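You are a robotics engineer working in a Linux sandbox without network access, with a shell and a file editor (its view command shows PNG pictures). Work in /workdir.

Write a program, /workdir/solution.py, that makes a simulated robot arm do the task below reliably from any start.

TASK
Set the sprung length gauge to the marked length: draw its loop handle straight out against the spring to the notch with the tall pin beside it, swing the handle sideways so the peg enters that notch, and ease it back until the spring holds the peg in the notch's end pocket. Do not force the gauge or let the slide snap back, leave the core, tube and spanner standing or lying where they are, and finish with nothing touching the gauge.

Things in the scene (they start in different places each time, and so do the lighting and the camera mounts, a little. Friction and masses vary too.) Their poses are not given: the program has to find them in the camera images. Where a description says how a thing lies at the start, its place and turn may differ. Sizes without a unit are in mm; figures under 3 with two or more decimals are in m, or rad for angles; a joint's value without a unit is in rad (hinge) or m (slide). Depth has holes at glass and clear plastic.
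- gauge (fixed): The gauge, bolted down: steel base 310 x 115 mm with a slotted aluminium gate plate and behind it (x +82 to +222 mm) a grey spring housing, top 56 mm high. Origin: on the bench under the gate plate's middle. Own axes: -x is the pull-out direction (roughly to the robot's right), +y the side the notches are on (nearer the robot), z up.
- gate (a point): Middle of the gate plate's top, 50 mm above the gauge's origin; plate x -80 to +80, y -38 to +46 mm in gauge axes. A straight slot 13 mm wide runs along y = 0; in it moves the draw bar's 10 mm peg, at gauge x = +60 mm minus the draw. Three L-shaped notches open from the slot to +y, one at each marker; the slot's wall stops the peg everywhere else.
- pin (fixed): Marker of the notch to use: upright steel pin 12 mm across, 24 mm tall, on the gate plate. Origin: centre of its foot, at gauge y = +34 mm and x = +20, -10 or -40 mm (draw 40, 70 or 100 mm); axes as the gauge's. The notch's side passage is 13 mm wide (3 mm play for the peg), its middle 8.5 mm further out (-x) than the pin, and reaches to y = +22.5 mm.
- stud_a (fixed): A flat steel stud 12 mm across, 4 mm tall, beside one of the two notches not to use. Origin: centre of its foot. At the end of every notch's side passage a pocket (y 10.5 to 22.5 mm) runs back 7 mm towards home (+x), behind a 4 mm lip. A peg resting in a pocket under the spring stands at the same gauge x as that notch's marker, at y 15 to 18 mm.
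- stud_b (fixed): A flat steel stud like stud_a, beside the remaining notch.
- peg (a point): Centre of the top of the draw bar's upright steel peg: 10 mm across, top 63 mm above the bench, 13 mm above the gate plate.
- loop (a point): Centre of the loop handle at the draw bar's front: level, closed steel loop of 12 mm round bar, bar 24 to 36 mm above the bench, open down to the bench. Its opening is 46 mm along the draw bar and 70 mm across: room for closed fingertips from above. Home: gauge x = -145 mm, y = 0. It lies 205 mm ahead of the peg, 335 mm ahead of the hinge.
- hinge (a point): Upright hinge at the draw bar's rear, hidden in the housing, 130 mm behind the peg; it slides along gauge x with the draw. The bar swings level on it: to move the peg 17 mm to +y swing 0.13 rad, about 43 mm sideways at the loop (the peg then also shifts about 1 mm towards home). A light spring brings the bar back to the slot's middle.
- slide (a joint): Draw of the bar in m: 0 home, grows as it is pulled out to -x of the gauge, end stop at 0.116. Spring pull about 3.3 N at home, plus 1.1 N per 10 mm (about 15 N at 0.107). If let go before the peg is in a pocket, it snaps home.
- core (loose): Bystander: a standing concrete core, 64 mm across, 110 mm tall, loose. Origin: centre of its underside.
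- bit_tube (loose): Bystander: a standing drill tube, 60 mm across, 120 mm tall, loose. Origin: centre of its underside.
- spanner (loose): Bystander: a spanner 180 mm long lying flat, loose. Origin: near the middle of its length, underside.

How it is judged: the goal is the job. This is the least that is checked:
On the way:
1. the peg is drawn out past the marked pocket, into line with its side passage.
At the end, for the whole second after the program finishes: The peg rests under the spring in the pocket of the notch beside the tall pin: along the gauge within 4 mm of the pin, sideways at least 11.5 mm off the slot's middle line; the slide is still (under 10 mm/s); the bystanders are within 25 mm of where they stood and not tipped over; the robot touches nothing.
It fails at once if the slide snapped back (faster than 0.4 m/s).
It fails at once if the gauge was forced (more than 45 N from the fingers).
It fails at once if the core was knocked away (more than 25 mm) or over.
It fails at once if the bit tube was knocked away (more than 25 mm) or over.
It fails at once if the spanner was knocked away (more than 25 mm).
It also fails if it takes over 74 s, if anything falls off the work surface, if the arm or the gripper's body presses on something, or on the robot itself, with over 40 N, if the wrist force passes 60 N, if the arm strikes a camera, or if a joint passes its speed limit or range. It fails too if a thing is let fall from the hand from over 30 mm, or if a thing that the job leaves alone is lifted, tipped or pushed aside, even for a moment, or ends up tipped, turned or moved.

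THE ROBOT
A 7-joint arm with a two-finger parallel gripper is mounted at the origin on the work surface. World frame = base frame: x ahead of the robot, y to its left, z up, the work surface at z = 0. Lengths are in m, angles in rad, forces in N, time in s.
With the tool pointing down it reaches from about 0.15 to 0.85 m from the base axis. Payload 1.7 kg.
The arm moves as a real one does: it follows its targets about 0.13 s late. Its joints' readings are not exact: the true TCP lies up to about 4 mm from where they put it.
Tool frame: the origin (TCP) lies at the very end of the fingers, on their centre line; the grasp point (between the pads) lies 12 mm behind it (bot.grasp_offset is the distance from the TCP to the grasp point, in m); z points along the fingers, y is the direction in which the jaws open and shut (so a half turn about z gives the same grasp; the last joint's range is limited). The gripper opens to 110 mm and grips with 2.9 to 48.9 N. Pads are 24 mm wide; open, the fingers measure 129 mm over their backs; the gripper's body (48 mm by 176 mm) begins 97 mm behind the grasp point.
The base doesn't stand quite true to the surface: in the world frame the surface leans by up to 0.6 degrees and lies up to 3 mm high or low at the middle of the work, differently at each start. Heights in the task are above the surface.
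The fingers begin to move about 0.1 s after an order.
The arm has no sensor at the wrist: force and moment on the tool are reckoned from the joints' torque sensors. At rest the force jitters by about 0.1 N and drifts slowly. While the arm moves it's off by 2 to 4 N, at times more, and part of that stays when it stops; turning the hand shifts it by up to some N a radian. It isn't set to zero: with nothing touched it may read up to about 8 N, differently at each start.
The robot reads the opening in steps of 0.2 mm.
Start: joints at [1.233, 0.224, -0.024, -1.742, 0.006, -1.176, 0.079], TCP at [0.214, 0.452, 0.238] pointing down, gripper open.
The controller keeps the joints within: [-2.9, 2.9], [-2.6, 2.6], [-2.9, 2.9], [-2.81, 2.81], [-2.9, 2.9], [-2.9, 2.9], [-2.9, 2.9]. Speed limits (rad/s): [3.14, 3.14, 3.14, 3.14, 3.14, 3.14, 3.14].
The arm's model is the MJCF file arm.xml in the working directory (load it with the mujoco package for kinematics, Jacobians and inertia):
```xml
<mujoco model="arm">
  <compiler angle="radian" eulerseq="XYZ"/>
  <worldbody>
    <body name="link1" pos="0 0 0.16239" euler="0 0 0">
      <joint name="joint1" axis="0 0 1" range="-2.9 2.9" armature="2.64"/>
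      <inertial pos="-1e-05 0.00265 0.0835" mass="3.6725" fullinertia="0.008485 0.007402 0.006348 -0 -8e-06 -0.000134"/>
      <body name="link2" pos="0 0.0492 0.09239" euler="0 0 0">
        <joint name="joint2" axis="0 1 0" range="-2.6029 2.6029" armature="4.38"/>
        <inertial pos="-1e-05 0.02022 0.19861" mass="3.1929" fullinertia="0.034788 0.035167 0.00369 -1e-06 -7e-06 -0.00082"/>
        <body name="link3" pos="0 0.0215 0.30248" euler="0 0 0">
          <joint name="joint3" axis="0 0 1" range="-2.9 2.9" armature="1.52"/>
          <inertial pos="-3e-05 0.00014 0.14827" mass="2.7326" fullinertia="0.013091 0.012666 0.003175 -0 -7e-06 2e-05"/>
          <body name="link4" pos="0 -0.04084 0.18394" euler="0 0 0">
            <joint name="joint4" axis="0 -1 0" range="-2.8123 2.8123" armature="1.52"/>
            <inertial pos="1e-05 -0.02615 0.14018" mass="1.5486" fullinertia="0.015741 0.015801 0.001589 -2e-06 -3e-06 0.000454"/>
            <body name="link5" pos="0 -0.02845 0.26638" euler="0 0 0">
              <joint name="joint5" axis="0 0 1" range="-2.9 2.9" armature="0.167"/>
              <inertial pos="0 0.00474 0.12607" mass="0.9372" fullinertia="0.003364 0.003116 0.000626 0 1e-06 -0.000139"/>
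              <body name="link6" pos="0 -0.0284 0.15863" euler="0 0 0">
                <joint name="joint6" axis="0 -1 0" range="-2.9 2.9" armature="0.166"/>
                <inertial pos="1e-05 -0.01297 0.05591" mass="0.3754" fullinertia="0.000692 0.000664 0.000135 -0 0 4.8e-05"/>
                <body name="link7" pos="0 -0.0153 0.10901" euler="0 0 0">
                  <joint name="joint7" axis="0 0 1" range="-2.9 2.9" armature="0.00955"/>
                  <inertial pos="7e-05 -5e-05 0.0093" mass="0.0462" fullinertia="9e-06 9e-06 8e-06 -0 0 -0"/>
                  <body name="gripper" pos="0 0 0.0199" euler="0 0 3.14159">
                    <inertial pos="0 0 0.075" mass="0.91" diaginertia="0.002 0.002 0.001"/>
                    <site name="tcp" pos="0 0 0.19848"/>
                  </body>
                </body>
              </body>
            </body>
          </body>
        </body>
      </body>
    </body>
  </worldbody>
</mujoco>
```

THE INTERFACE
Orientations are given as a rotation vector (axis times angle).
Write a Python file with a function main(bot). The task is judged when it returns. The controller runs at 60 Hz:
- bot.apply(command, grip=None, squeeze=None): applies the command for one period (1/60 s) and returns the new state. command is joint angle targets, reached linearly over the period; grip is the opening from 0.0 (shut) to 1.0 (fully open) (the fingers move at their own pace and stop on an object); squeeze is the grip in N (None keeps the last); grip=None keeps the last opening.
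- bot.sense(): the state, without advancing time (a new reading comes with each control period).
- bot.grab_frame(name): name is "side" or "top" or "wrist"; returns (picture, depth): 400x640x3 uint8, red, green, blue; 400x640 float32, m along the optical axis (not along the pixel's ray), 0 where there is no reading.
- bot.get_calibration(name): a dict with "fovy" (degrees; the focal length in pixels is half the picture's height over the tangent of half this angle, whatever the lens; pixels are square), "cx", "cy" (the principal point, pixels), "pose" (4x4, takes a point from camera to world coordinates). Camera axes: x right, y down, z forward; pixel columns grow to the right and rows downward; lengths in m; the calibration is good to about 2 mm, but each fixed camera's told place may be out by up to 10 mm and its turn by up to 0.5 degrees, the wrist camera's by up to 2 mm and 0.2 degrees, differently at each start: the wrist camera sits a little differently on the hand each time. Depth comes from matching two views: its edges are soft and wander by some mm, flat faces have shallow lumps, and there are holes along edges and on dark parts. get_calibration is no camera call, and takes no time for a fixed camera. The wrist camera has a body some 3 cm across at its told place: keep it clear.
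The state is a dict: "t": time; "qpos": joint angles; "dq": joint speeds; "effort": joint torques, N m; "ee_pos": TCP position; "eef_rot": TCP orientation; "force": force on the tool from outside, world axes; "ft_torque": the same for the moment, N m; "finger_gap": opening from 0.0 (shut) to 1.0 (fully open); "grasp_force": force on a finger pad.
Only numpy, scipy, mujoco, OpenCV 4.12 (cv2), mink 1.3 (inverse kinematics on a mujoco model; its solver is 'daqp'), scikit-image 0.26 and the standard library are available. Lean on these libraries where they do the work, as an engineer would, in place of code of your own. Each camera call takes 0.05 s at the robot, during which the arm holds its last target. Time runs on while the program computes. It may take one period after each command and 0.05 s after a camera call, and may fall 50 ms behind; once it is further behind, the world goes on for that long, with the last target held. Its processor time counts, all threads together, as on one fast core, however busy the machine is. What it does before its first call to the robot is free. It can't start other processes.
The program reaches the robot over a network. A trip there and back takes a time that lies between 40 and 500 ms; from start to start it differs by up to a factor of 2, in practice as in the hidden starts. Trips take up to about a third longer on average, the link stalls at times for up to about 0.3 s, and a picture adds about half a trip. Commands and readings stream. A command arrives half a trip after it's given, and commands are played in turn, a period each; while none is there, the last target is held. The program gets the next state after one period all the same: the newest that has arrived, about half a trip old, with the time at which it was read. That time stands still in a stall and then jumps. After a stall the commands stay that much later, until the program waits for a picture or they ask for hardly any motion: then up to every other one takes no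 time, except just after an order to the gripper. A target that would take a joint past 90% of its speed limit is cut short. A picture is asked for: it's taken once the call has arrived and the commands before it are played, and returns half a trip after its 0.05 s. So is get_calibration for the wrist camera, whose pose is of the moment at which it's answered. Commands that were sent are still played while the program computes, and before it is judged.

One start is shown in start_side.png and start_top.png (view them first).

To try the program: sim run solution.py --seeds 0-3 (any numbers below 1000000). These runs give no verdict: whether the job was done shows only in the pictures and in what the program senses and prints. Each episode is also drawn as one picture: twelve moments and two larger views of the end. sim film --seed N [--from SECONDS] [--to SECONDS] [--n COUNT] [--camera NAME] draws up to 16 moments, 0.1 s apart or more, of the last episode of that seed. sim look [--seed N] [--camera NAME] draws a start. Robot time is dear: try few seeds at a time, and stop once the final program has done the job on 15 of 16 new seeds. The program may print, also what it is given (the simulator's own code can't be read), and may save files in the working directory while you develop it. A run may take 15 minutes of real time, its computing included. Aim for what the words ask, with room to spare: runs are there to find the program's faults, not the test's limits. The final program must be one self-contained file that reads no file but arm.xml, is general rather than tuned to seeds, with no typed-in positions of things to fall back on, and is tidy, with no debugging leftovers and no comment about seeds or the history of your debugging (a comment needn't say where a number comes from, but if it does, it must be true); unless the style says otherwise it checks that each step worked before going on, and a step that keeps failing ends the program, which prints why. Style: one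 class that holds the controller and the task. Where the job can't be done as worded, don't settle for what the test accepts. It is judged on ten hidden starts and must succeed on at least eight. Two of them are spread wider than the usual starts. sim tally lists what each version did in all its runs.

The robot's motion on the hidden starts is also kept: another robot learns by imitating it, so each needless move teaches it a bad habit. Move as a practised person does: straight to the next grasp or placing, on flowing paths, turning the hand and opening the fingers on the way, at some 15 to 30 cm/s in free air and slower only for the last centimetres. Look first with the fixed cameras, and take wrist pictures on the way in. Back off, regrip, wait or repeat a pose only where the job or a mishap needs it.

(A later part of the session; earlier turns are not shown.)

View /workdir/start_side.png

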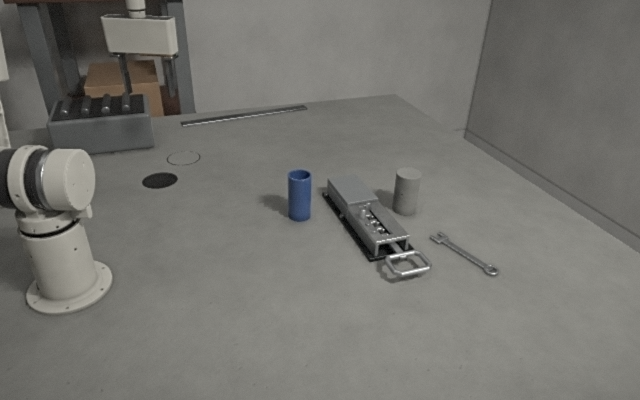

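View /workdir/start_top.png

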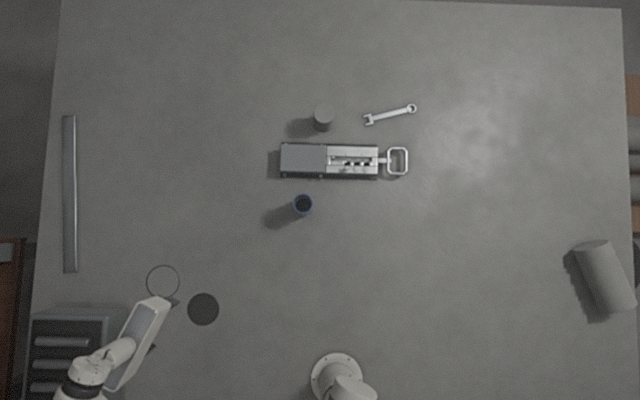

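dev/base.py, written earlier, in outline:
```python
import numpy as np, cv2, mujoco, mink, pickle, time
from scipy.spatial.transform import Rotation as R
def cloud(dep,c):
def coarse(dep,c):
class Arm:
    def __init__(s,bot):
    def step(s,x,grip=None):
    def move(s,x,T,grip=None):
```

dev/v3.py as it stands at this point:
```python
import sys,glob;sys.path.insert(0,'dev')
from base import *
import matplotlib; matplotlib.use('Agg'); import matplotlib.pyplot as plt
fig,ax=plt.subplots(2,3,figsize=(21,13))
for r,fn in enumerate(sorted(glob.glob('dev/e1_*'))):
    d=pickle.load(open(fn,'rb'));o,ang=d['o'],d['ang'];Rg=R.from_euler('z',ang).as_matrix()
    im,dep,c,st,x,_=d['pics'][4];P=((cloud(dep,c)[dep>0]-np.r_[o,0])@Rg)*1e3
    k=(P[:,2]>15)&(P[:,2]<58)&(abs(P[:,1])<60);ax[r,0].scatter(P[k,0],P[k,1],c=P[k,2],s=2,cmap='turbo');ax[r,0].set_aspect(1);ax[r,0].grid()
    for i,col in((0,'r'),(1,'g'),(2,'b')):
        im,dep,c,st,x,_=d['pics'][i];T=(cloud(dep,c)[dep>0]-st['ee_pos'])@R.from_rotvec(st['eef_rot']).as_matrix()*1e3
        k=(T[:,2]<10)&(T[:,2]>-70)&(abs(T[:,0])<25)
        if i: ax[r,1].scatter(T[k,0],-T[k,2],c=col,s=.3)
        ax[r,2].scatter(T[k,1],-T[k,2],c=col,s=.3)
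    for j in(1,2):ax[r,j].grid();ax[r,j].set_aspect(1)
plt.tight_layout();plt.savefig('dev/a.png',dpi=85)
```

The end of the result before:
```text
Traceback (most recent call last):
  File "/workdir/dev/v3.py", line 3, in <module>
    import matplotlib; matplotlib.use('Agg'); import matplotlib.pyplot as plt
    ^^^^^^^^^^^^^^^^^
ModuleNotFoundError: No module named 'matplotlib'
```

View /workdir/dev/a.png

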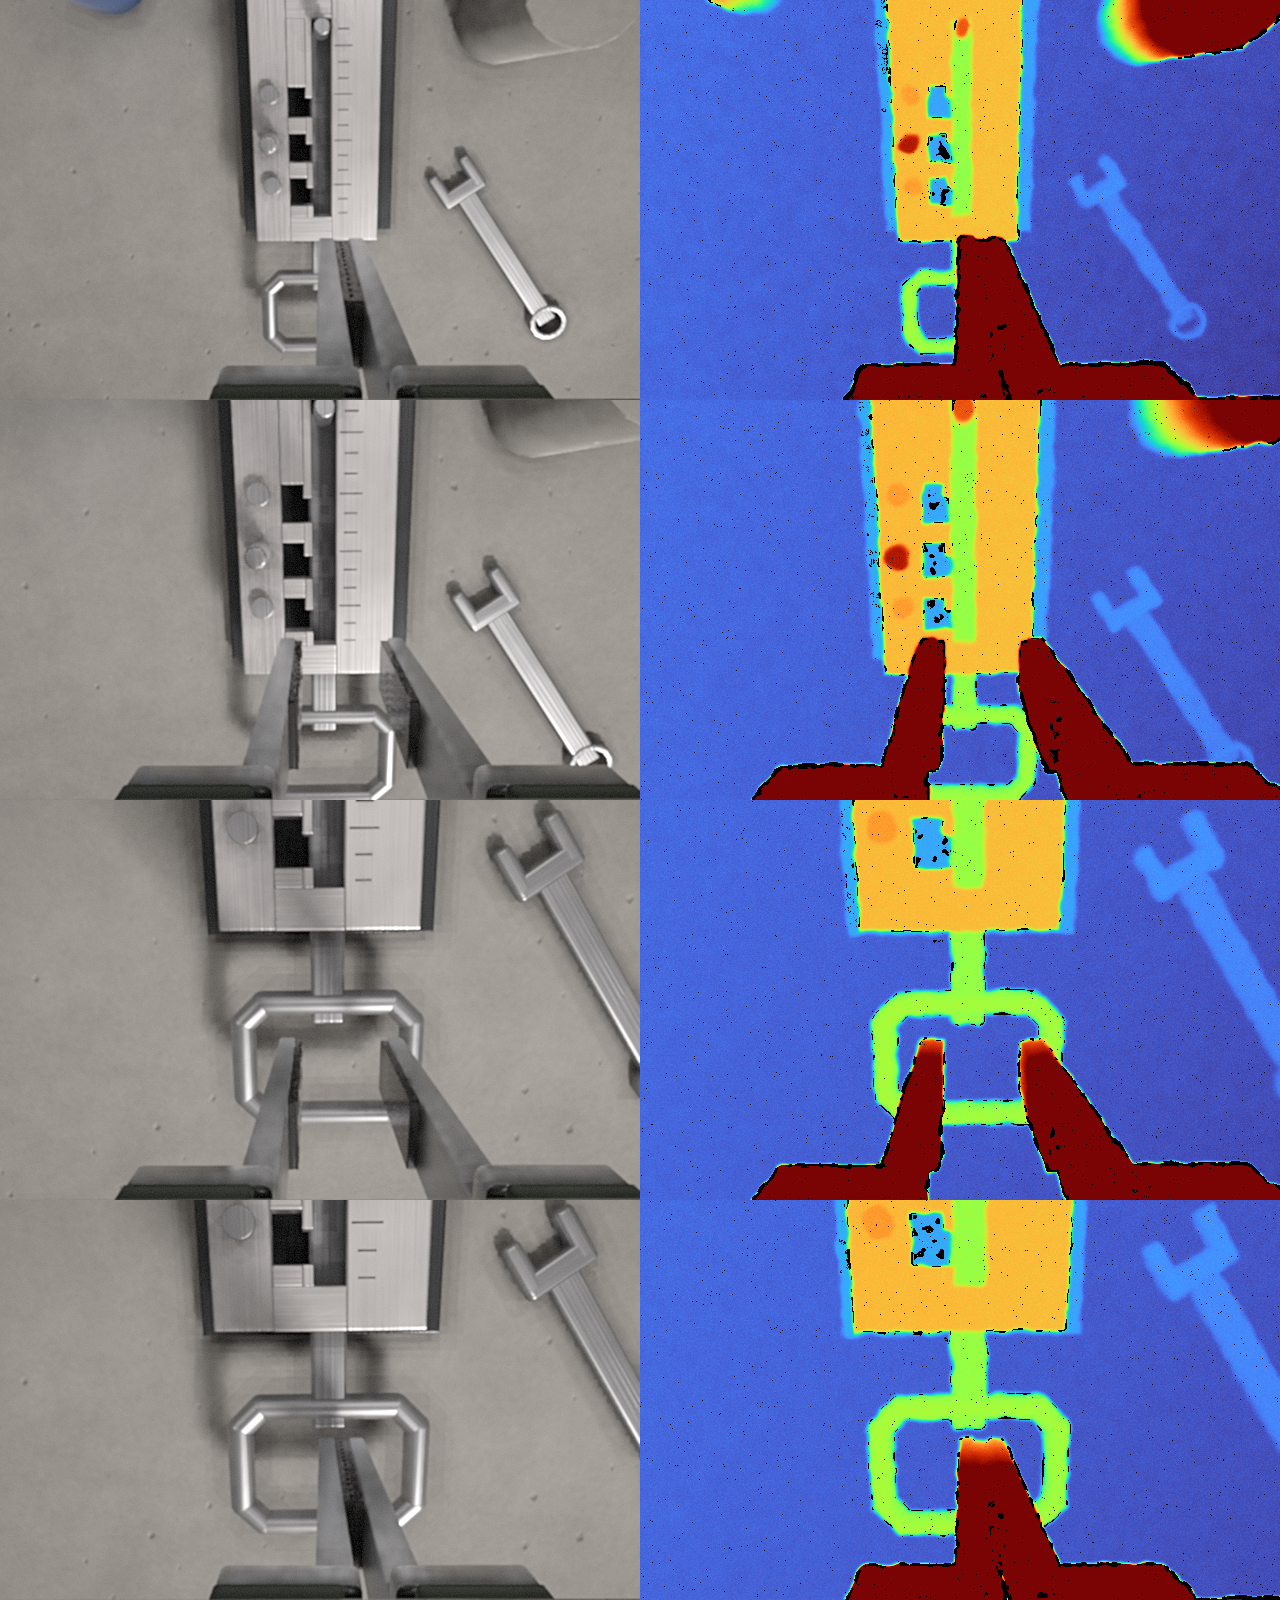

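```bash
cd /workdir; cat > dev/pl.py <<'E'
import numpy as np,cv2
class Pl:
    def __init__(s,xr,yr,w=600,h=600,g=(10,10)):
        s.xr,s.yr,s.w,s.h=xr,yr,w,h; s.im=np.full((h,w,3),255,'u1')
        for x in np.arange(np.ceil(xr[0]/g[0])*g[0],xr[1],g[0]):
            u=s.px(x,0)[0];cv2.line(s.im,(u,0),(u,h),(215,)*3);cv2.putText(s.im,'%g'%x,(u,h-4),0,.35,(0,0,0))
        for y in np.arange(np.ceil(yr[0]/g[1])*g[1],yr[1],g[1]):
            v=s.px(0,y)[1];cv2.line(s.im,(0,v),(w,v),(215,)*3);cv2.putText(s.im,'%g'%y,(2,v),0,.35,(0,0,0))
    def px(s,x,y): return np.int32((x-s.xr[0])/(s.xr[1]-s.xr[0])*s.w),np.int32((s.yr[1]-y)/(s.yr[1]-s.yr[0])*s.h)
    def sc(s,x,y,c,r=1):
        u,v=s.px(np.array(x),np.array(y));k=(u>=0)&(u<s.w-r)&(v>=0)&(v<s.h-r)
        if not isinstance(c,tuple): c=cv2.applyColorMap(np.clip(c*255,0,255).astype('u1')[:,None],cv2.COLORMAP_TURBO)[:,0][k]
        for i in range(r):
            for j in range(r): s.im[v[k]+i,u[k]+j]=c
    def ln(s,x,y,c): cv2.polylines(s.im,[np.stack(s.px(np.array(x),np.array(y)),1)],False,c)
E
cat > dev/v3.py <<'E'
import sys,glob;sys.path.insert(0,'dev')
from base import *
from pl import Pl
rows=[]
for r,fn in enumerate(sorted(glob.glob('dev/e1_*'))):
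    d=pickle.load(open(fn,'rb'));o,ang=d['o'],d['ang'];Rg=R.from_euler('z',ang).as_matrix()
    im,dep,c,st,x,_=d['pics'][4];P=((cloud(dep,c)[dep>0]-np.r_[o,0])@Rg)*1e3
    a=Pl((-190,-70),(-60,60));b=Pl((-30,30),(-10,50),g=(5,5));e=Pl((-40,40),(-10,70),g=(5,5))
    k=(P[:,2]>15)&(P[:,2]<58)&(abs(P[:,1])<60);a.sc(P[k,0],P[k,1],(P[k,2]-15)/40,2)
    for i,col in((1,(0,160,0)),(2,(255,0,0))):
        im,dep,c,st,x,_=d['pics'][i];T=(cloud(dep,c)[dep>0]-st['ee_pos'])@R.from_rotvec(st['eef_rot']).as_matrix()*1e3
        k=(T[:,2]<10)&(T[:,2]>-70)&(abs(T[:,0])<25)
        b.sc(T[k,0],-T[k,2],col);e.sc(T[k,1],-T[k,2],col)
    rows.append(np.hstack([a.im,b.im,e.im]))
cv2.imwrite('dev/a.png',np.vstack(rows))
E
python3 dev/v3.py
```

View /workdir/dev/a.png

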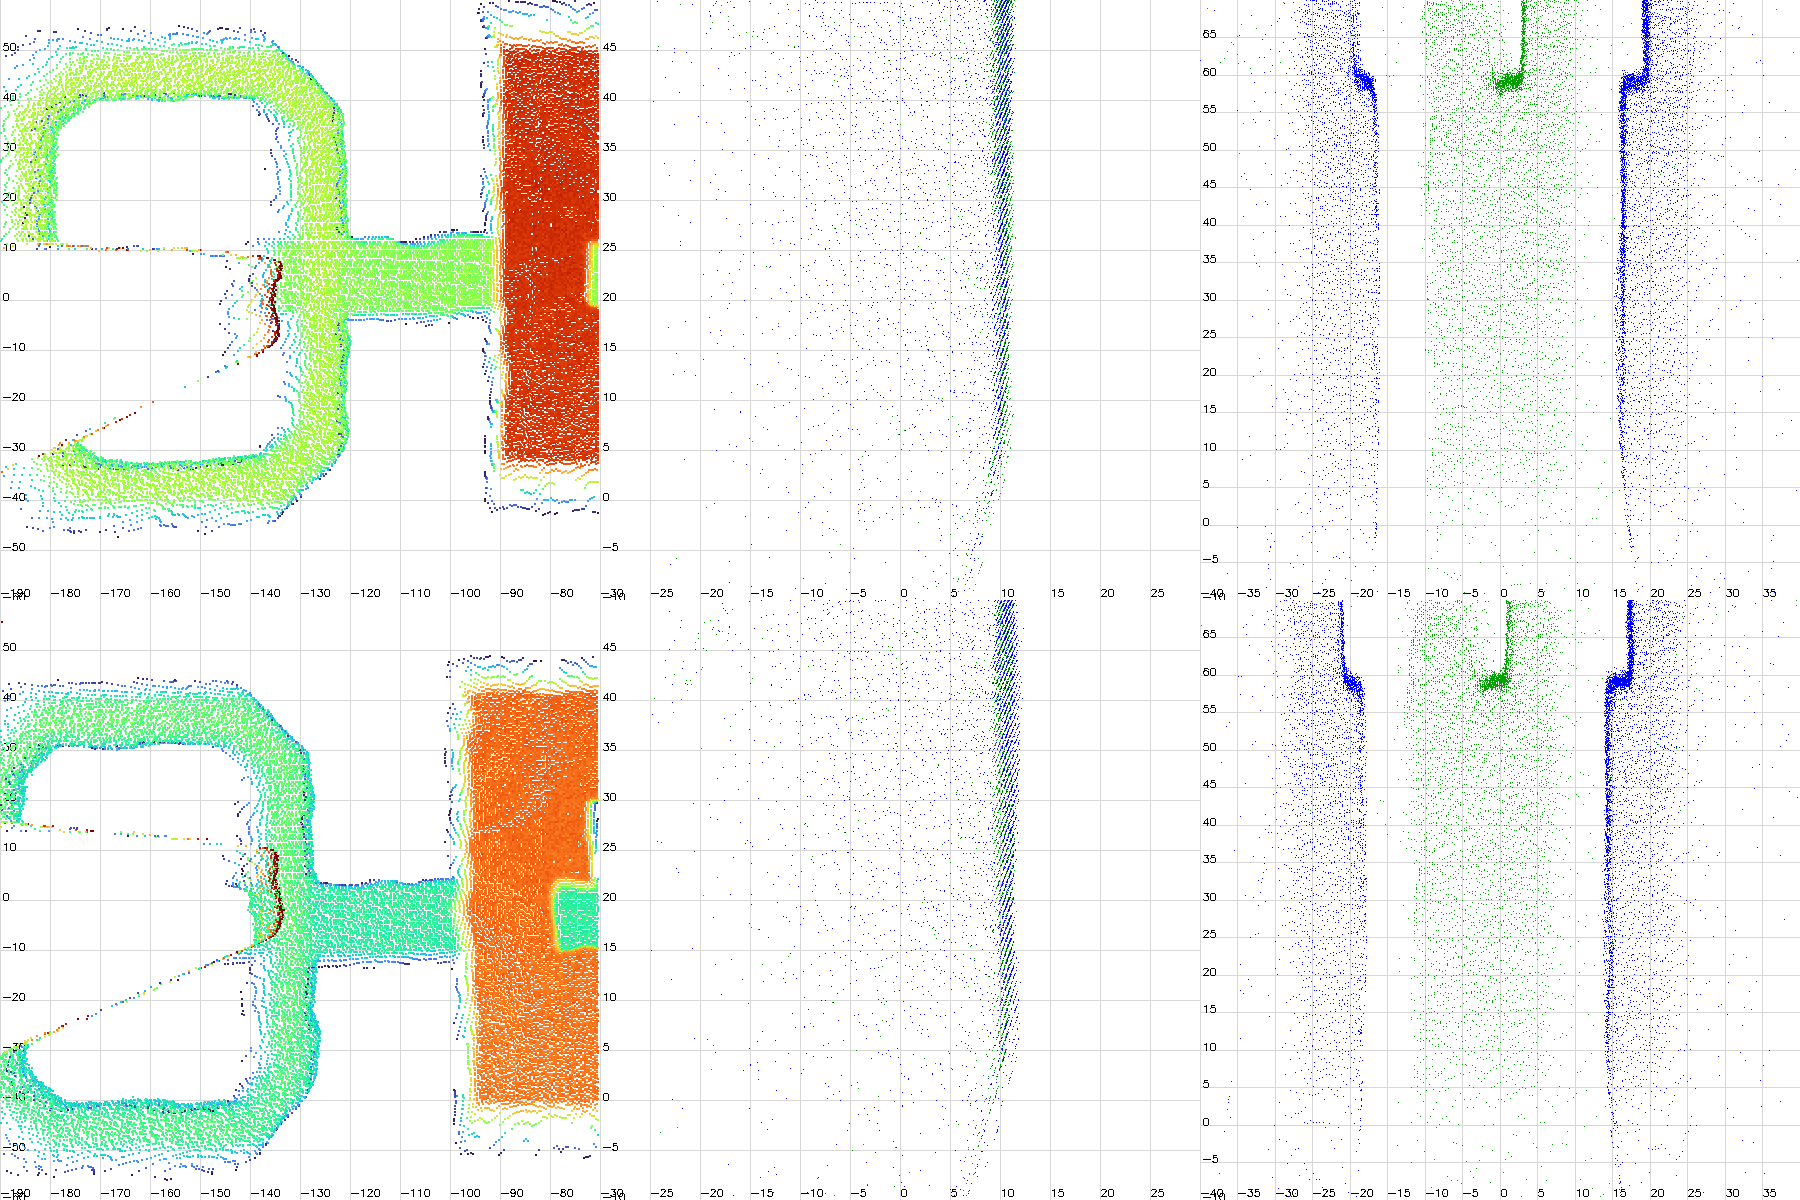

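```bash
cd /workdir; cat > solution.py <<'E'
"""Set the sprung length gauge to the notch marked by the tall pin.

The shut fingertips hook the loop from above, draw it out, swing it and ease it back. The loop
is never gripped: once the pocket holds the peg, the fingers simply come away from the bar.
Lengths are in m. A hand pose is (x, y, z, yaw) of the TCP, fingers pointing down.
"""
import cv2
import mink
import mujoco
import numpy as np
from scipy.optimize import least_squares
from scipy.spatial.transform import Rotation

DT = 1 / 60

# The gauge, in its own axes.
PLATE_TOP, PLATE_FRONT, PLATE_RIGHT, PLATE_LEFT = 0.050, -0.080, -0.038, 0.046
BODY_LENGTH = 0.302                 # gate plate and spring housing together
MARKERS_X, MARKERS_Y = (0.020, -0.010, -0.040), 0.034
PEG_HOME = 0.060
PASSAGE_OFFSET = -0.0085            # a side passage's middle, from its marker
HINGE_TO_PEG, PEG_TO_LOOP = 0.130, 0.205
LOOP_HEIGHT, LOOP_BAR_RADIUS, LOOP_HALF_OPENING = 0.030, 0.006, 0.023
LOOP_CENTRE_LINE = np.array([[0.029, 0.029], [0.017, 0.041], [-0.017, 0.041], [-0.029, 0.029],
                             [-0.029, -0.029], [-0.017, -0.041], [0.017, -0.041], [0.029, -0.029]])

# The hand.
FINGER_SEEN_HALF_WIDTH = 0.010      # centre line to the side face that the wrist camera sees
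FINGER_HOOK_HALF_WIDTH = 0.012      # centre line to the edge that bears on the loop
LOOK_POINT = (-0.100, 0.0, 0.155)   # TCP in gauge axes: markers and loop in view
HOOK_HEIGHT = 0.017
HOOK_GAP = 0.007                    # fingers to front bar on the way in and out
HOOK_SIDE = -0.008                  # off-centre towards -y, so the pull helps the swing
SWING_Y = 0.018                     # just past the passage's end; the fingers slip the rest
FORCE_LIMIT = 28.0


class StepFailed(Exception):
    """A step of the job did not work; the message says why."""


class GaugeSetter:
    def __init__(self, bot):
        self.bot = bot
        model = mujoco.MjModel.from_xml_path("arm.xml")
        self.config = mink.Configuration(model)
        self.tcp_task = mink.FrameTask("tcp", "site", 1.0, 1.0, lm_damping=1e-3)
        self.elbow_task = mink.PostureTask(model, [0, 0, 0.03, 0, 0.03, 0, 0])
        self.limits = [mink.ConfigurationLimit(model)]

        self.state = bot.sense()
        self.config.update(self.state["qpos"])
        self.elbow_task.set_target(self.state["qpos"])
        tool = self.tool_frame()
        self.pose = np.r_[tool[:3, 3], self.yaw_of(tool)]
        self.wrist_lens = bot.get_calibration("wrist")
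        self.wrist_mount = np.linalg.inv(tool) @ self.wrist_lens["pose"]
        self.gauge = np.eye(4)      # gauge axes to world

    # ---------------------------------------------------------------- geometry

    @staticmethod
    def frame(x=0.0, y=0.0, z=0.0, yaw=0.0):
        c, s = np.cos(yaw), np.sin(yaw)
        return np.array([[c, -s, 0, x], [s, c, 0, y], [0, 0, 1, z], [0, 0, 0, 1.0]])

    @staticmethod
    def yaw_of(frame):
        return np.arctan2(frame[1, 0], frame[0, 0])

    @staticmethod
    def into(frame, points):
        """Points expressed in the given frame's axes."""
        return (points - frame[:3, 3]) @ frame[:3, :3]

    def tool_frame(self):
        tool = np.eye(4)
        tool[:3, :3] = Rotation.from_rotvec(self.state["eef_rot"]).as_matrix()
        tool[:3, 3] = self.state["ee_pos"]
        return tool

    def loop_frame(self, peg_x, peg_y):
        """The loop's frame in gauge axes, at bench level, for a given place of the peg."""
        swing = np.arcsin(peg_y / HINGE_TO_PEG)
        return self.frame(peg_x, peg_y, 0.0, -swing) @ self.frame(-PEG_TO_LOOP)

    def hand_pose(self, frame):
        """The hand pose for a frame in gauge axes; the wrist camera rides on its +x side."""
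        world = self.gauge @ frame
        turn = (self.yaw_of(world) - self.pose[3] + np.pi) % (2 * np.pi) - np.pi
        return np.r_[world[:3, 3], self.pose[3] + turn]

    def hook_pose(self, hook):
        """The hand pose whose fingers hold the peg at (x, y), `side` along the front bar."""
        peg_x, peg_y, side, height = hook
        in_loop = self.frame(FINGER_HOOK_HALF_WIDTH - LOOP_HALF_OPENING, side, height)
        return self.hand_pose(self.loop_frame(peg_x, peg_y) @ in_loop)

    # ------------------------------------------------------------------ motion

    def command(self, pose, grip=None):
        target = self.frame(*pose) @ np.diag([1.0, -1.0, -1.0, 1.0])
        self.tcp_task.set_target(mink.SE3.from_matrix(target))
        for _ in range(2):
            velocity = mink.solve_ik(self.config, [self.tcp_task, self.elbow_task], DT, "daqp",
                                     damping=1e-6, limits=self.limits)
            self.config.integrate_inplace(velocity, DT)
        self.state = self.bot.apply(self.config.q.copy(), grip)
        self.pose = np.array(pose)

    def glide(self, start, legs, to_pose=np.asarray, grip=None):
        """Run legs (target, seconds, seconds of overlap with the leg before) as one flowing move."""
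        start = np.array(start, float)
        steps = np.diff([start] + [leg[0] for leg in legs], axis=0)
        lengths = np.array([leg[1] for leg in legs])
        ends = np.cumsum(lengths - [leg[2] for leg in legs])
        for t in np.arange(DT, ends[-1] + DT, DT):
            u = np.clip(1 + (t - ends) / lengths, 0, 1)
            point = start + (u ** 3 * (10 - 15 * u + 6 * u ** 2)) @ steps
            self.command(to_pose(point), grip)
            grip = None
        return point

    # -------------------------------------------------------------- perception

    @staticmethod
    def cloud(depth, lens, camera):
        """World points of a depth picture, NaN where there is no reading."""
        rows, cols = np.indices(depth.shape)
        focal = depth.shape[0] / 2 / np.tan(np.radians(lens["fovy"]) / 2)
        z = np.where(depth > 0, depth, np.nan)
        points = np.dstack([(cols - lens["cx"]) * z / focal, (rows - lens["cy"]) * z / focal, z])
        return points @ camera[:3, :3].T + camera[:3, 3]

    def bench_frame(self, points):
        """A frame on the bench's plane, with z along its normal."""
        points = points[::4, ::4].reshape(-1, 3)
        points = points[np.abs(points[:, 2]) < 0.03]
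        if len(points) < 500:
            raise StepFailed("the bench is not in view")
        design = np.c_[points[:, :2], np.ones(len(points))]
        plane = np.array([0.0, 0.0, np.median(points[:, 2])])
        for band in (0.012, 0.006, 0.003):
            near = np.abs(design @ plane - points[:, 2]) < band
            plane = np.linalg.lstsq(design[near], points[near, 2], rcond=None)[0]
        bench = self.frame(z=plane[2])
        bench[:3, :3] = Rotation.from_rotvec([plane[1], -plane[0], 0.0]).as_matrix()
        return bench

    def wrist_cloud(self):
        """Let the lagging arm arrive, then take a wrist picture as world points."""
        for _ in range(12):
            self.command(self.pose)
        depth = self.bot.grab_frame("wrist")[1]
        self.state = self.bot.sense()
        return self.cloud(cv2.medianBlur(depth, 3), self.wrist_lens, self.tool_frame() @ self.wrist_mount)

    def find_gauge(self):
        """Rough gauge frame from the top camera: the long block with the loop at one end."""
        lens = self.bot.get_calibration("top")
        world = self.cloud(cv2.medianBlur(self.bot.grab_frame("top")[1], 3), lens, lens["pose"])
        bench = self.bench_frame(world)
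        points = self.into(bench, world)
        level = (np.abs(points[..., 2] - 0.054) < 0.015).astype(np.uint8)
        level = cv2.morphologyEx(level, cv2.MORPH_CLOSE, np.ones((3, 3)))
        level = cv2.morphologyEx(level, cv2.MORPH_OPEN, np.ones((7, 7)))
        count, labels, stats, _ = cv2.connectedComponentsWithStats(level)
        low = points[np.abs(points[..., 2] - LOOP_HEIGHT) < 0.012]
        candidates = []
        for label in np.flatnonzero(stats[1:count, cv2.CC_STAT_AREA] > 500) + 1:
            blob = points[(labels == label) & np.isfinite(points[..., 2])]
            centre, size, angle = cv2.minAreaRect(blob[:, :2].astype(np.float32))
            if abs(max(size) - BODY_LENGTH) > 0.04 or abs(min(size) - (PLATE_LEFT - PLATE_RIGHT)) > 0.03:
                continue
            along = np.radians(angle if size[0] > size[1] else angle + 90)
            for yaw in (along, along + np.pi):
                gauge = self.frame(*centre, 0.0, yaw) @ self.frame(-PLATE_FRONT - BODY_LENGTH / 2,
                                                                   -(PLATE_LEFT + PLATE_RIGHT) / 2)
                near_loop = self.into(gauge @ self.loop_frame(PEG_HOME, 0.0), low)
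                candidates.append((np.sum(np.all(np.abs(near_loop[:, :2]) < 0.045, axis=1)), gauge))
        if not candidates:
            raise StepFailed("the top camera does not show the gauge")
        self.gauge = bench @ max(candidates, key=lambda candidate: candidate[0])[1]

    def fit_plate(self, world):
        """Refine the gauge frame on the gate plate's two long edges and its front edge."""
        bench = self.bench_frame(world)
        rough = np.linalg.inv(bench) @ self.gauge
        gauge = bench @ self.frame(rough[0, 3], rough[1, 3], 0.0, self.yaw_of(rough))
        points = self.into(gauge, world)
        x, y, z = np.moveaxis(points, 2, 0)
        plate = (np.abs(z - PLATE_TOP) < 0.005) & (np.abs(y) < 0.08) & (x > -0.12) & (x < 0.07)
        plate = cv2.morphologyEx(plate.astype(np.uint8), cv2.MORPH_OPEN, np.ones((5, 5)))
        if plate.sum() < 3000:
            raise StepFailed("the wrist camera does not show the gate plate")
        beside_fingers = cv2.dilate((z > 0.09).astype(np.uint8), np.ones((15, 15)))
        rim = points[(plate > cv2.erode(plate, np.ones((3, 3)))) & (beside_fingers == 0)]

        def off_outline(p):
            u, v, _ = self.into(self.frame(p[0], p[1], 0.0, p[2]), rim).T
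            return np.max([PLATE_FRONT - u, PLATE_RIGHT - v, v - PLATE_LEFT], axis=0) - p[3] * 0

        guess = [np.percentile(x[plate > 0], 0.5) - PLATE_FRONT,
                 np.percentile(y[plate > 0], [2, 98]).mean() - (PLATE_LEFT + PLATE_RIGHT) / 2, 0.0, 0.0]
        fit = least_squares(off_outline, guess, loss="arctan", f_scale=0.002, x_scale=[1, 1, 10, 1])
        if np.sum(np.abs(fit.fun) < 0.0015) < 250:
            raise StepFailed("the gate plate's outline does not fit the wrist picture")
        self.gauge = gauge @ self.frame(fit.x[0], fit.x[1], 0.0, fit.x[2])

    def find_pin(self, world):
        """Gauge x of the one marker that stands tall."""
        points = self.into(self.gauge, world)
        tall = points[np.abs(points[..., 2] - PLATE_TOP - 0.021) < 0.009]
        votes = [np.sum(np.hypot(tall[:, 0] - x, tall[:, 1] - MARKERS_Y) < 0.009) for x in MARKERS_X]
        second, best = np.argsort(votes)[-2:]
        if votes[best] < 30 + 3 * votes[second]:
            raise StepFailed(f"no marker stands out as the tall pin (points seen: {votes})")
        return MARKERS_X[best]

    def mount_correction(self, world):
        """The shift that puts the fingers' side face, as seen, where the tool really has it."""
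        tool = self.tool_frame()
        x, y, z = np.moveaxis(self.into(tool, world), 2, 0)
        face = (np.abs(x - FINGER_SEEN_HALF_WIDTH) < 0.005) & (np.abs(y) < 0.006) & (np.abs(z + 0.032) < 0.012)
        if face.sum() < 100:
            raise StepFailed("the wrist camera does not show the shut fingers")
        return tool[:3, 0] * (FINGER_SEEN_HALF_WIDTH - np.median(x[face]))

    def locate_peg(self, world, guess):
        """The peg's (x, y) in gauge axes, from the loop at the other end of the draw bar."""
        points = self.into(self.gauge, world + self.mount_correction(world))
        local = self.into(self.loop_frame(*guess), points)
        beside_fingers = cv2.dilate((points[..., 2] > 0.045).astype(np.uint8), np.ones((9, 9)))
        on_loop = ((np.abs(local[..., 2] - LOOP_HEIGHT - 0.005) < 0.007) & (beside_fingers == 0)
                   & (np.abs(local[..., 0]) < 0.045) & (np.abs(local[..., 1]) < 0.09)
                   & (np.abs(self.into(self.tool_frame(), world)[..., 1]) > 0.016))
        seen = points[on_loop]
        if len(seen) < 500:
            raise StepFailed("the wrist camera does not show the loop")
        seen = seen[::len(seen) // 500]
        sides = np.roll(LOOP_CENTRE_LINE, -1, axis=0) - LOOP_CENTRE_LINE

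        def off_surface(p):
            q = self.into(self.loop_frame(p[0], p[1]), seen)
            offset = q[:, None, :2] - LOOP_CENTRE_LINE
            along = np.clip(np.sum(offset * sides, axis=2) / np.sum(sides ** 2, axis=1), 0, 1)
            level = np.linalg.norm(offset - along[..., None] * sides, axis=2).min(axis=1)
            return np.hypot(level, q[:, 2] - p[2]) - LOOP_BAR_RADIUS

        fit = least_squares(off_surface, [*guess, LOOP_HEIGHT], loss="soft_l1", f_scale=0.001)
        if np.mean(np.abs(fit.fun) < 0.0015) < 0.7:
            raise StepFailed("the loop's shape does not fit the wrist picture")
        return fit.x[:2]

    # -------------------------------------------------------------------- task

    def run(self):
        self.find_gauge()
        look = self.hand_pose(self.frame(*LOOK_POINT))
        self.glide(self.pose, [(look, 0.4 + np.linalg.norm(look[:3] - self.pose[:3]) / 0.22, 0)], grip=0.0)
        world = self.wrist_cloud()
        self.fit_plate(world)
        pin_x = self.find_pin(world)

        hook = np.array([PEG_HOME + HOOK_GAP, 0.0, HOOK_SIDE, HOOK_HEIGHT])
        inside = self.hook_pose(hook)
        above = np.r_[inside[:2], self.pose[2], inside[3]]
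        self.glide(self.pose, [(above, 0.8, 0), (inside, 1.4, 0.8)])
        peg = self.locate_peg(self.wrist_cloud(), (PEG_HOME, 0.0))
        print('home', peg)
        shift = np.array([peg[0] - PEG_HOME, peg[1] * (HINGE_TO_PEG + PEG_TO_LOOP) / HINGE_TO_PEG])
        self.gauge = self.gauge @ self.frame(*shift)
        hook[[0, 2]] -= shift

        passage = pin_x + PASSAGE_OFFSET
        rest = hook[2:]
        hook = self.glide(hook, [([passage, 0, *rest], 0.8 + (hook[0] - passage) / 0.12, 0)], self.hook_pose)
        print('drawn', passage, self.locate_peg(self.wrist_cloud(), (passage, 0.0)))
        hook = self.glide(hook, [([passage, SWING_Y, *rest], 1.2, 0)], self.hook_pose)
        print('swung', self.locate_peg(self.wrist_cloud(), (passage, SWING_Y)))
        hook = self.glide(hook, [([pin_x + HOOK_GAP, SWING_Y, *rest], 1.0, 0)], self.hook_pose)
        print('seated', pin_x, self.locate_peg(self.wrist_cloud(), (pin_x, SWING_Y)))


def main(bot):
    try:
        GaugeSetter(bot).run()
    except StepFailed as why:
        print("Stopped:", why)
E
cat > dev/off.py <<'E'
import sys,glob,pickle,time;sys.path.insert(0,'.')
from solution import *
class B:
    def __init__(s,d):s.d=d
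    def sense(s):return s.d['pics'][0][3]
    def get_calibration(s,n):return s.d['top'][2] if n=='top' else s.d['pics'][0][2]
    def grab_frame(s,n):return s.d['top'][:2]
np.set_printoptions(precision=2,suppress=True)
for fn in sorted(glob.glob('dev/e1_*')):
    d=pickle.load(open(fn,'rb'));g=GaugeSetter(B(d));t=time.time();g.find_gauge();print(time.time()-t,g.gauge[:3,3]*1e3,np.degrees(g.yaw_of(g.gauge)))
    for i in(1,2,4):
        im,dep,c,st,x,_=d['pics'][i];g.state=st;t=time.time();w=g.cloud(cv2.medianBlur(dep,3),c,g.tool_frame()@g.wrist_mount)
        if i<3: g.fit_plate(w);print(g.gauge[:3,3]*1e3,np.degrees(g.yaw_of(g.gauge)),g.find_pin(w))
        if i!=2: print('peg',g.locate_peg(w,(.06,0))*1e3,g.mount_correction(w)*1e3)
        print('t',time.time()-t)
E
python3 dev/off.py
```

```text
0.034399986267089844 [502.91 102.76   1.08] 74.9069599271364
[494.51  94.44  -0.57] 75.05369631525666 -0.01
peg [58.77  0.41] [-0.13 -0.45  0.  ]
t 0.06902933120727539
[494.55  93.94  -0.25] 75.08206424839533 -0.01
t 0.02087235450744629
peg [59.86  0.12] [-0.1  -0.37  0.  ]
t 0.031983137130737305
0.021767616271972656 [629.64 191.53  -1.46] 105.24852393026072
[639.14 177.15  -4.29] 106.83290968145519 -0.04
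peg [58.5  -0.11] [ 0.1  -0.35  0.  ]
t 0.06311869621276855
[639.63 175.72  -4.13] 106.86123058065041 -0.04
t 0.031606435775756836
peg [60.42  0.01] [ 0.08 -0.3  -0.  ]
t 0.03845930099487305
```

```bash
cd /workdir; cat > dev/tail.py <<'E'

import pickle as _p
class _Rec:
    def __init__(s,b): s.b=b; s.log=[]; s.pics=[]; s.cal={}; s.g=None
    def sense(s): return s.b.sense()
    def get_calibration(s,n): s.cal[n]=s.b.get_calibration(n); return s.cal[n]
    def grab_frame(s,n):
        r=s.b.grab_frame(n); s.pics.append((n,r,s.b.sense(),len(s.log),None if s.g is None else s.g.gauge.copy())); return r
    def apply(s,q,grip=None,squeeze=None):
        st=s.b.apply(q,grip,squeeze); s.log.append((s.g.pose.copy(),st)); return st
def main(bot):
    np.set_printoptions(precision=4,suppress=True)
    r=_Rec(bot); r.g=g=GaugeSetter(r)
    try: g.run()
    except StepFailed as e: print('Stopped',e)
    finally:
        nm='dev/r_%.0f.pkl'%(r.cal['top']['pose'][0,3]*1e5); print(nm)
        _p.dump(dict(log=r.log,pics=r.pics,cal=r.cal,gauge=g.gauge),open(nm,'wb'))
E
cat solution.py dev/tail.py > dev/t.py; sim run dev/t.py --seeds 0-2
cat > dev/f.py <<'E'
import sys,pickle;sys.path.insert(0,'dev')
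from pl import *
rows=[]
for fn in sys.argv[1:]:
    d=pickle.load(open(fn,'rb'));G=d['gauge'];L=d['log']
    t=np.array([s['t'] for _,s in L]);F=np.array([s['force'] for _,s in L]);F=(F-F[0])@G[:3,:3]
    X=(np.array([s['ee_pos'] for _,s in L])-G[:3,3])@G[:3,:3]*1e3;C=(np.array([p[:3] for p,_ in L])-G[:3,3])@G[:3,:3]*1e3
    a=Pl((0,t[-1]),(-25,25),900,400,(1,5));b=Pl((0,t[-1]),(-30,160),900,400,(1,10))
    for i,c in enumerate([(0,0,255),(0,150,0),(255,0,0)]):
        a.ln(t,F[:,i],c);k=[-1,1,1][i];o=[-145,0,0][i];b.ln(t,k*X[:,i]+o,c);b.sc(t,k*C[:,i]+o,c)
    rows.append(np.hstack([a.im,b.im]))
    print(fn,[np.round(((p[2]['ee_pos']-L[p[3]-1][0][:3])@G[:3,:3])*1e3,2).tolist() for p in d['pics'][1:]])
cv2.imwrite('dev/a.png',np.vstack(rows))
rows=[]
for fn in sys.argv[1:]:
    d=pickle.load(open(fn,'rb'));rows.append([p[1][0][:,100:560,::-1] for p in d['pics'] if p[0]=='wrist'][-4:])
n=max(map(len,rows))
cv2.imwrite('dev/w.png',np.vstack([np.hstack(r+[r[0]*0]*(n-len(r))) for r in rows]))
E
python3 dev/f.py $(ls -tr dev/r_*)
```

View /workdir/dev/a.png

View /workdir/dev/w.png

```text
seed 0: ran (12.84 s)
  peaks (forces smoothed over 0.04 s; joint_speed as a share of its limit): {'wrist_N': 12.6, 'joint_speed': 0.31}
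  printed:
    home [ 0.0588 -0.0001]
    drawn -0.018500000000000003 [-0.0151 -0.0001]
    swung [-0.0161  0.0175]
    seated -0.01 [-0.0099  0.0158]
    dev/r_42718.pkl
seed 1: ran (12.53 s)
  peaks (forces smoothed over 0.04 s; joint_speed as a share of its limit): {'wrist_N': 27.69, 'joint_speed': 0.36}
  printed:
    home [0.0589 0.0001]
    drawn -0.0485 [-0.0397 -0.0011]
    swung [-0.0397  0.0019]
    seated -0.04 [-0.0314  0.0019]
    dev/r_41462.pkl
seed 2: ran (12.24 s)
  peaks (forces smoothed over 0.04 s; joint_speed as a share of its limit): {'wrist_N': 11.84, 'joint_speed': 0.28}
  printed:
    home [0.0594 0.    ]
    drawn -0.018500000000000003 [-0.0131 -0.0002]
    swung [-0.0152  0.0169]
    seated -0.01 [-0.0101  0.0169]
    dev/r_41729.pkl
seed 0 drawn, picture: /workdir/pics/film_9_0.png
seed 1 drawn, picture: /workdir/pics/film_9_1.png
seed 2 drawn, picture: /workdir/pics/film_9_2.png
3 run
dev/r_41729.pkl [[0.25, 0.14, 0.11], [-0.5, -0.44, 0.5], [6.15, 0.07, -0.81], [4.02, -1.08, -0.27], [-0.24, 0.1, 0.05]]
dev/r_41462.pkl [[0.26, 0.04, 0.14], [-0.0, -0.27, 0.5], [9.66, -2.37, -0.56], [9.47, -15.6, 0.6], [2.93, -14.15, 1.37]]
dev/r_42718.pkl [[0.13, 0.12, 0.07], [-0.35, -0.4, 0.41], [4.43, 0.03, -0.61], [3.38, -1.02, -0.58], [-0.09, 0.36, -0.13]]
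```

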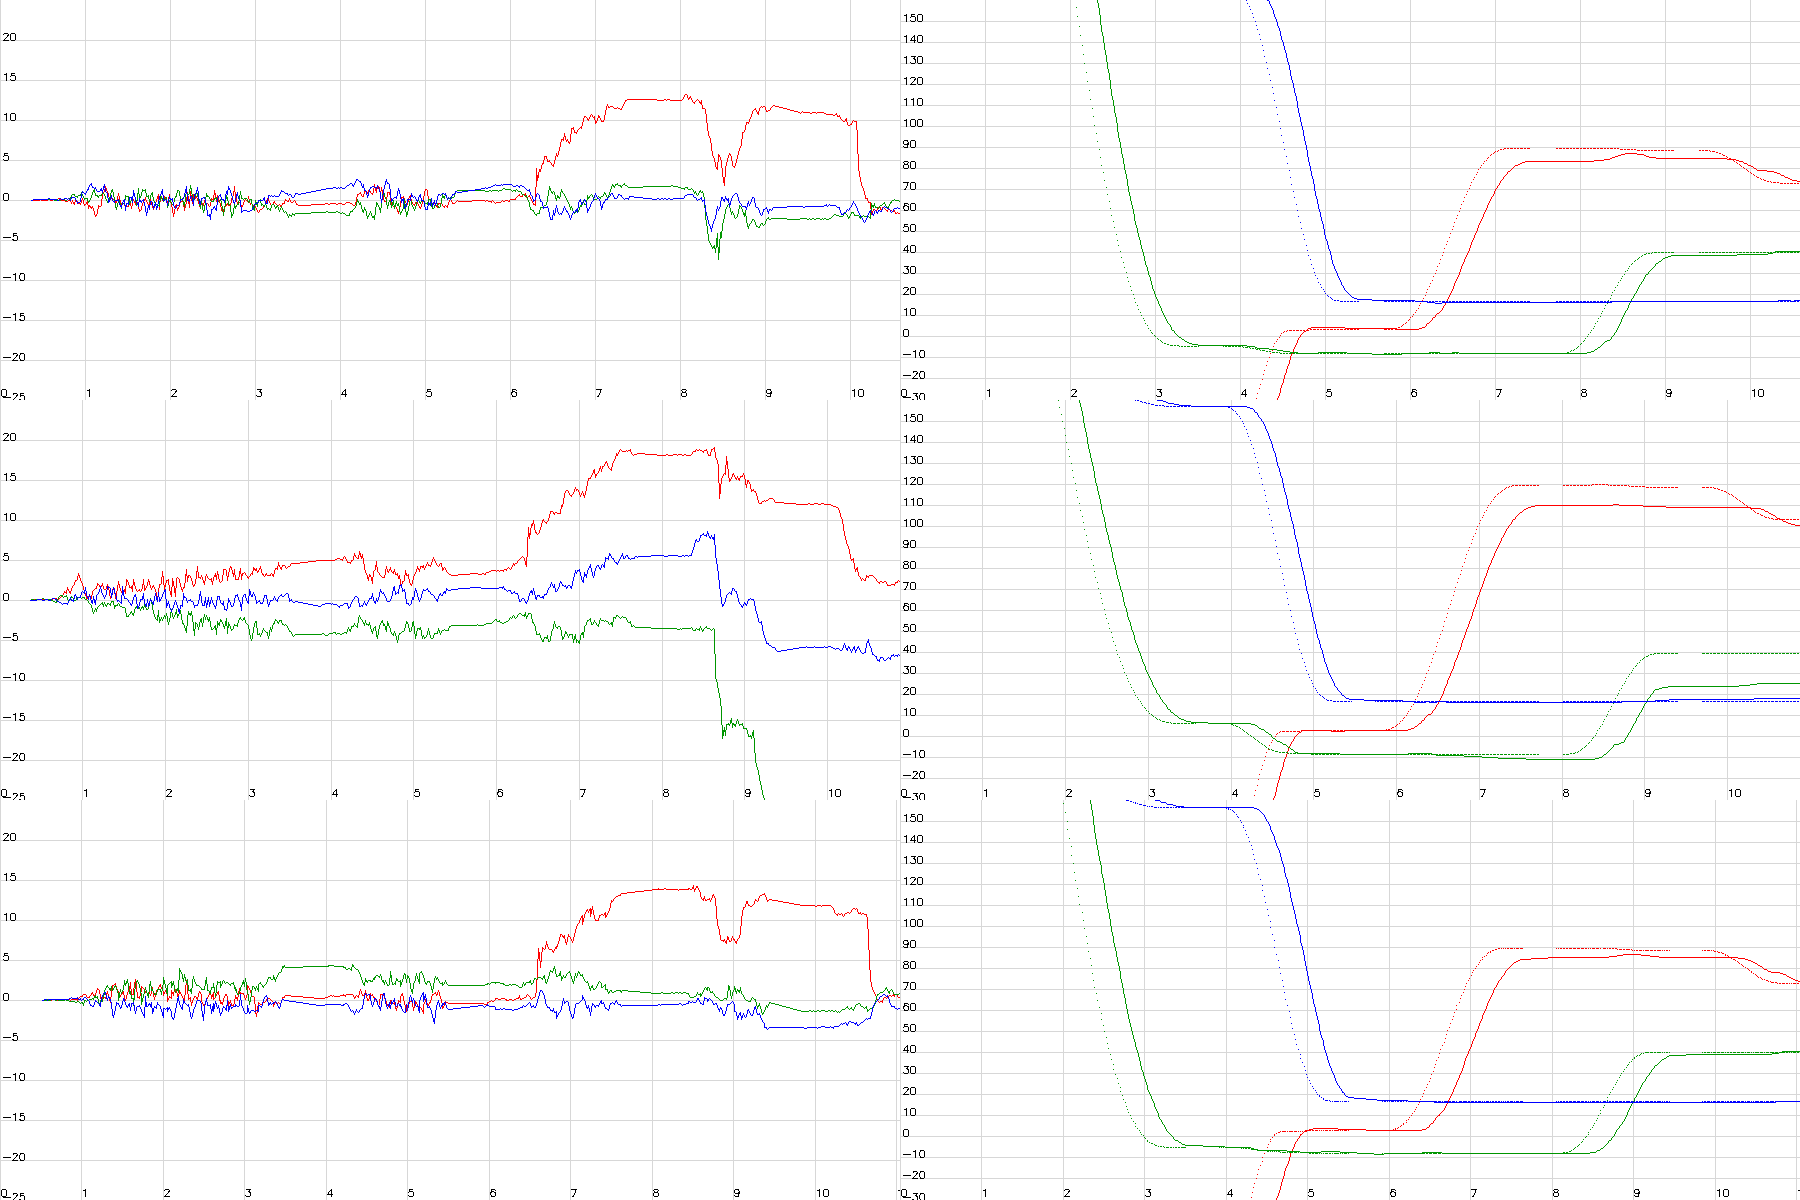

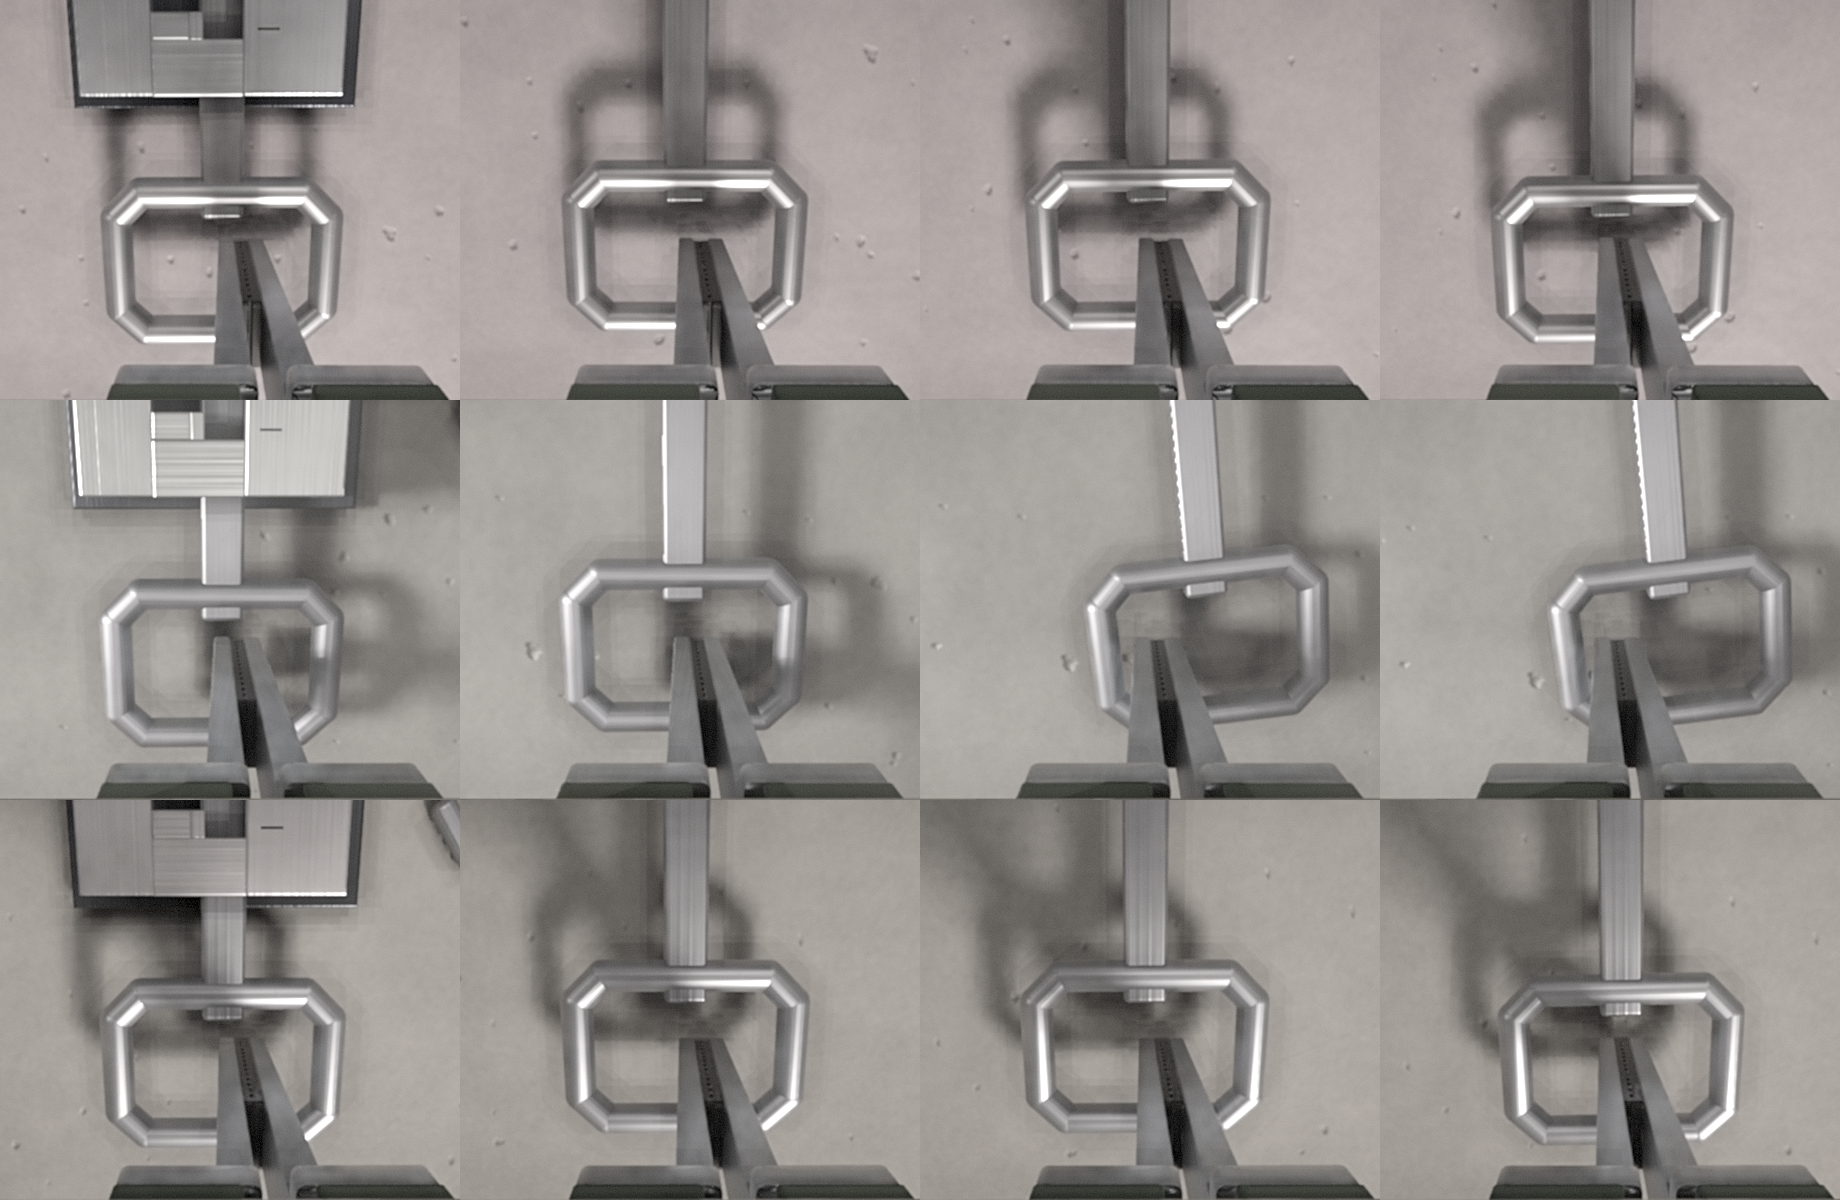

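```bash
cd /workdir; cat > dev/k.py <<'E'
import sys,glob,pickle;sys.path.insert(0,'.')
from solution import *
np.set_printoptions(precision=2,suppress=True,linewidth=150)
class B:
    def __init__(s,d):s.d=d;s.q=[]
    def sense(s):return s.d['pics'][0][2]
    def get_calibration(s,n):return s.d['cal'][n]
    def apply(s,q,g):s.q.append(q);return s.sense()
for fn in sorted(glob.glob('dev/r_*')):
    d=pickle.load(open(fn,'rb'));b=B(d);g=GaugeSetter(b)
    for p,_ in d['log'][1:]: g.command(p)
    b.q.append(b.q[-1])
    m=g.config.model;D=mujoco.MjData(m);F0=d['pics'][2][2]['force']
    for i in(3,4):
        st=d['pics'][i][2];q=b.q[d['pics'][i][3]-2];D.qpos[:]=q;mujoco.mj_forward(m,D);J=np.zeros((3,7));mujoco.mj_jacSite(m,D,J,None,0)
        F=st['force']-F0;print(fn,F@d['gauge'][:3,:3],'\n dq',(st['qpos']-q)*1e3,'\n tau',J.T@F,'\n K',(J.T@F)/(st['qpos']-q))
    print(q)
E
python3 dev/k.py
```

```text
dev/r_41462.pkl [14.72 -0.47  3.96] 
 dq [ 4.85 -0.79  6.25 -0.82  8.24 -3.51  0.1 ] 
 tau [10.02 -1.87  8.53 -0.98  3.81 -1.48  0.  ] 
 K [2067.48 2375.6  1364.51 1204.95  462.62  422.91    0.  ]
dev/r_41462.pkl [  8.59 -25.04  -7.54] 
 dq [ 6.88  2.86 11.01 10.36  9.25 15.51 -2.82] 
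 tau [12.39  0.4  13.27  9.28  4.19  6.58  0.  ] 
 K [1800.96  137.99 1204.75  895.54  453.06  424.19   -0.  ]
[-0.06  0.79 -0.02 -1.43  0.01 -0.92 -1.8 ]
dev/r_41729.pkl [12.63  0.4  -1.23] 
 dq [3.08 0.6  5.22 0.3  5.62 0.58 0.05] 
 tau [ 7.15  0.34  7.75  0.4   2.79  0.31 -0.  ] 
 K [2318.26  568.75 1485.6  1325.09  495.81  531.25   -0.  ]
dev/r_41729.pkl [10.97 -3.6  -2.18] 
 dq [ 0.73  0.26  4.48  1.05  4.57  2.02 -0.58] 
 tau [ 5.59 -0.15  6.52  2.75  2.04  1.59 -0.  ] 
 K [7698.1  -593.08 1456.7  2611.66  446.6   789.19    0.  ]
[-0.08  0.54 -0.02 -1.92  0.01 -0.68 -1.31]
dev/r_42718.pkl [14.3  -1.09  0.16] 
 dq [ 2.29  0.34  4.72 -0.28  4.92  0.36  0.02] 
 tau [ 6.61 -0.61  7.56  1.38  2.61  0.58  0.  ] 
 K [ 2882.71 -1794.95  1600.77 -4887.53   529.58  1592.34     0.  ]
dev/r_42718.pkl [12.21 -3.43 -2.66] 
 dq [-0.04  0.95  5.32  0.74  4.69  1.79 -0.75] 
 tau [5.09 0.02 6.21 2.34 1.99 1.34 0.  ] 
 K [-120260.64      25.29    1165.69    3140.56     424.01     746.49      -0.  ]
[-0.18  0.4  -0.02 -2.19  0.01 -0.56 -1.38]
```

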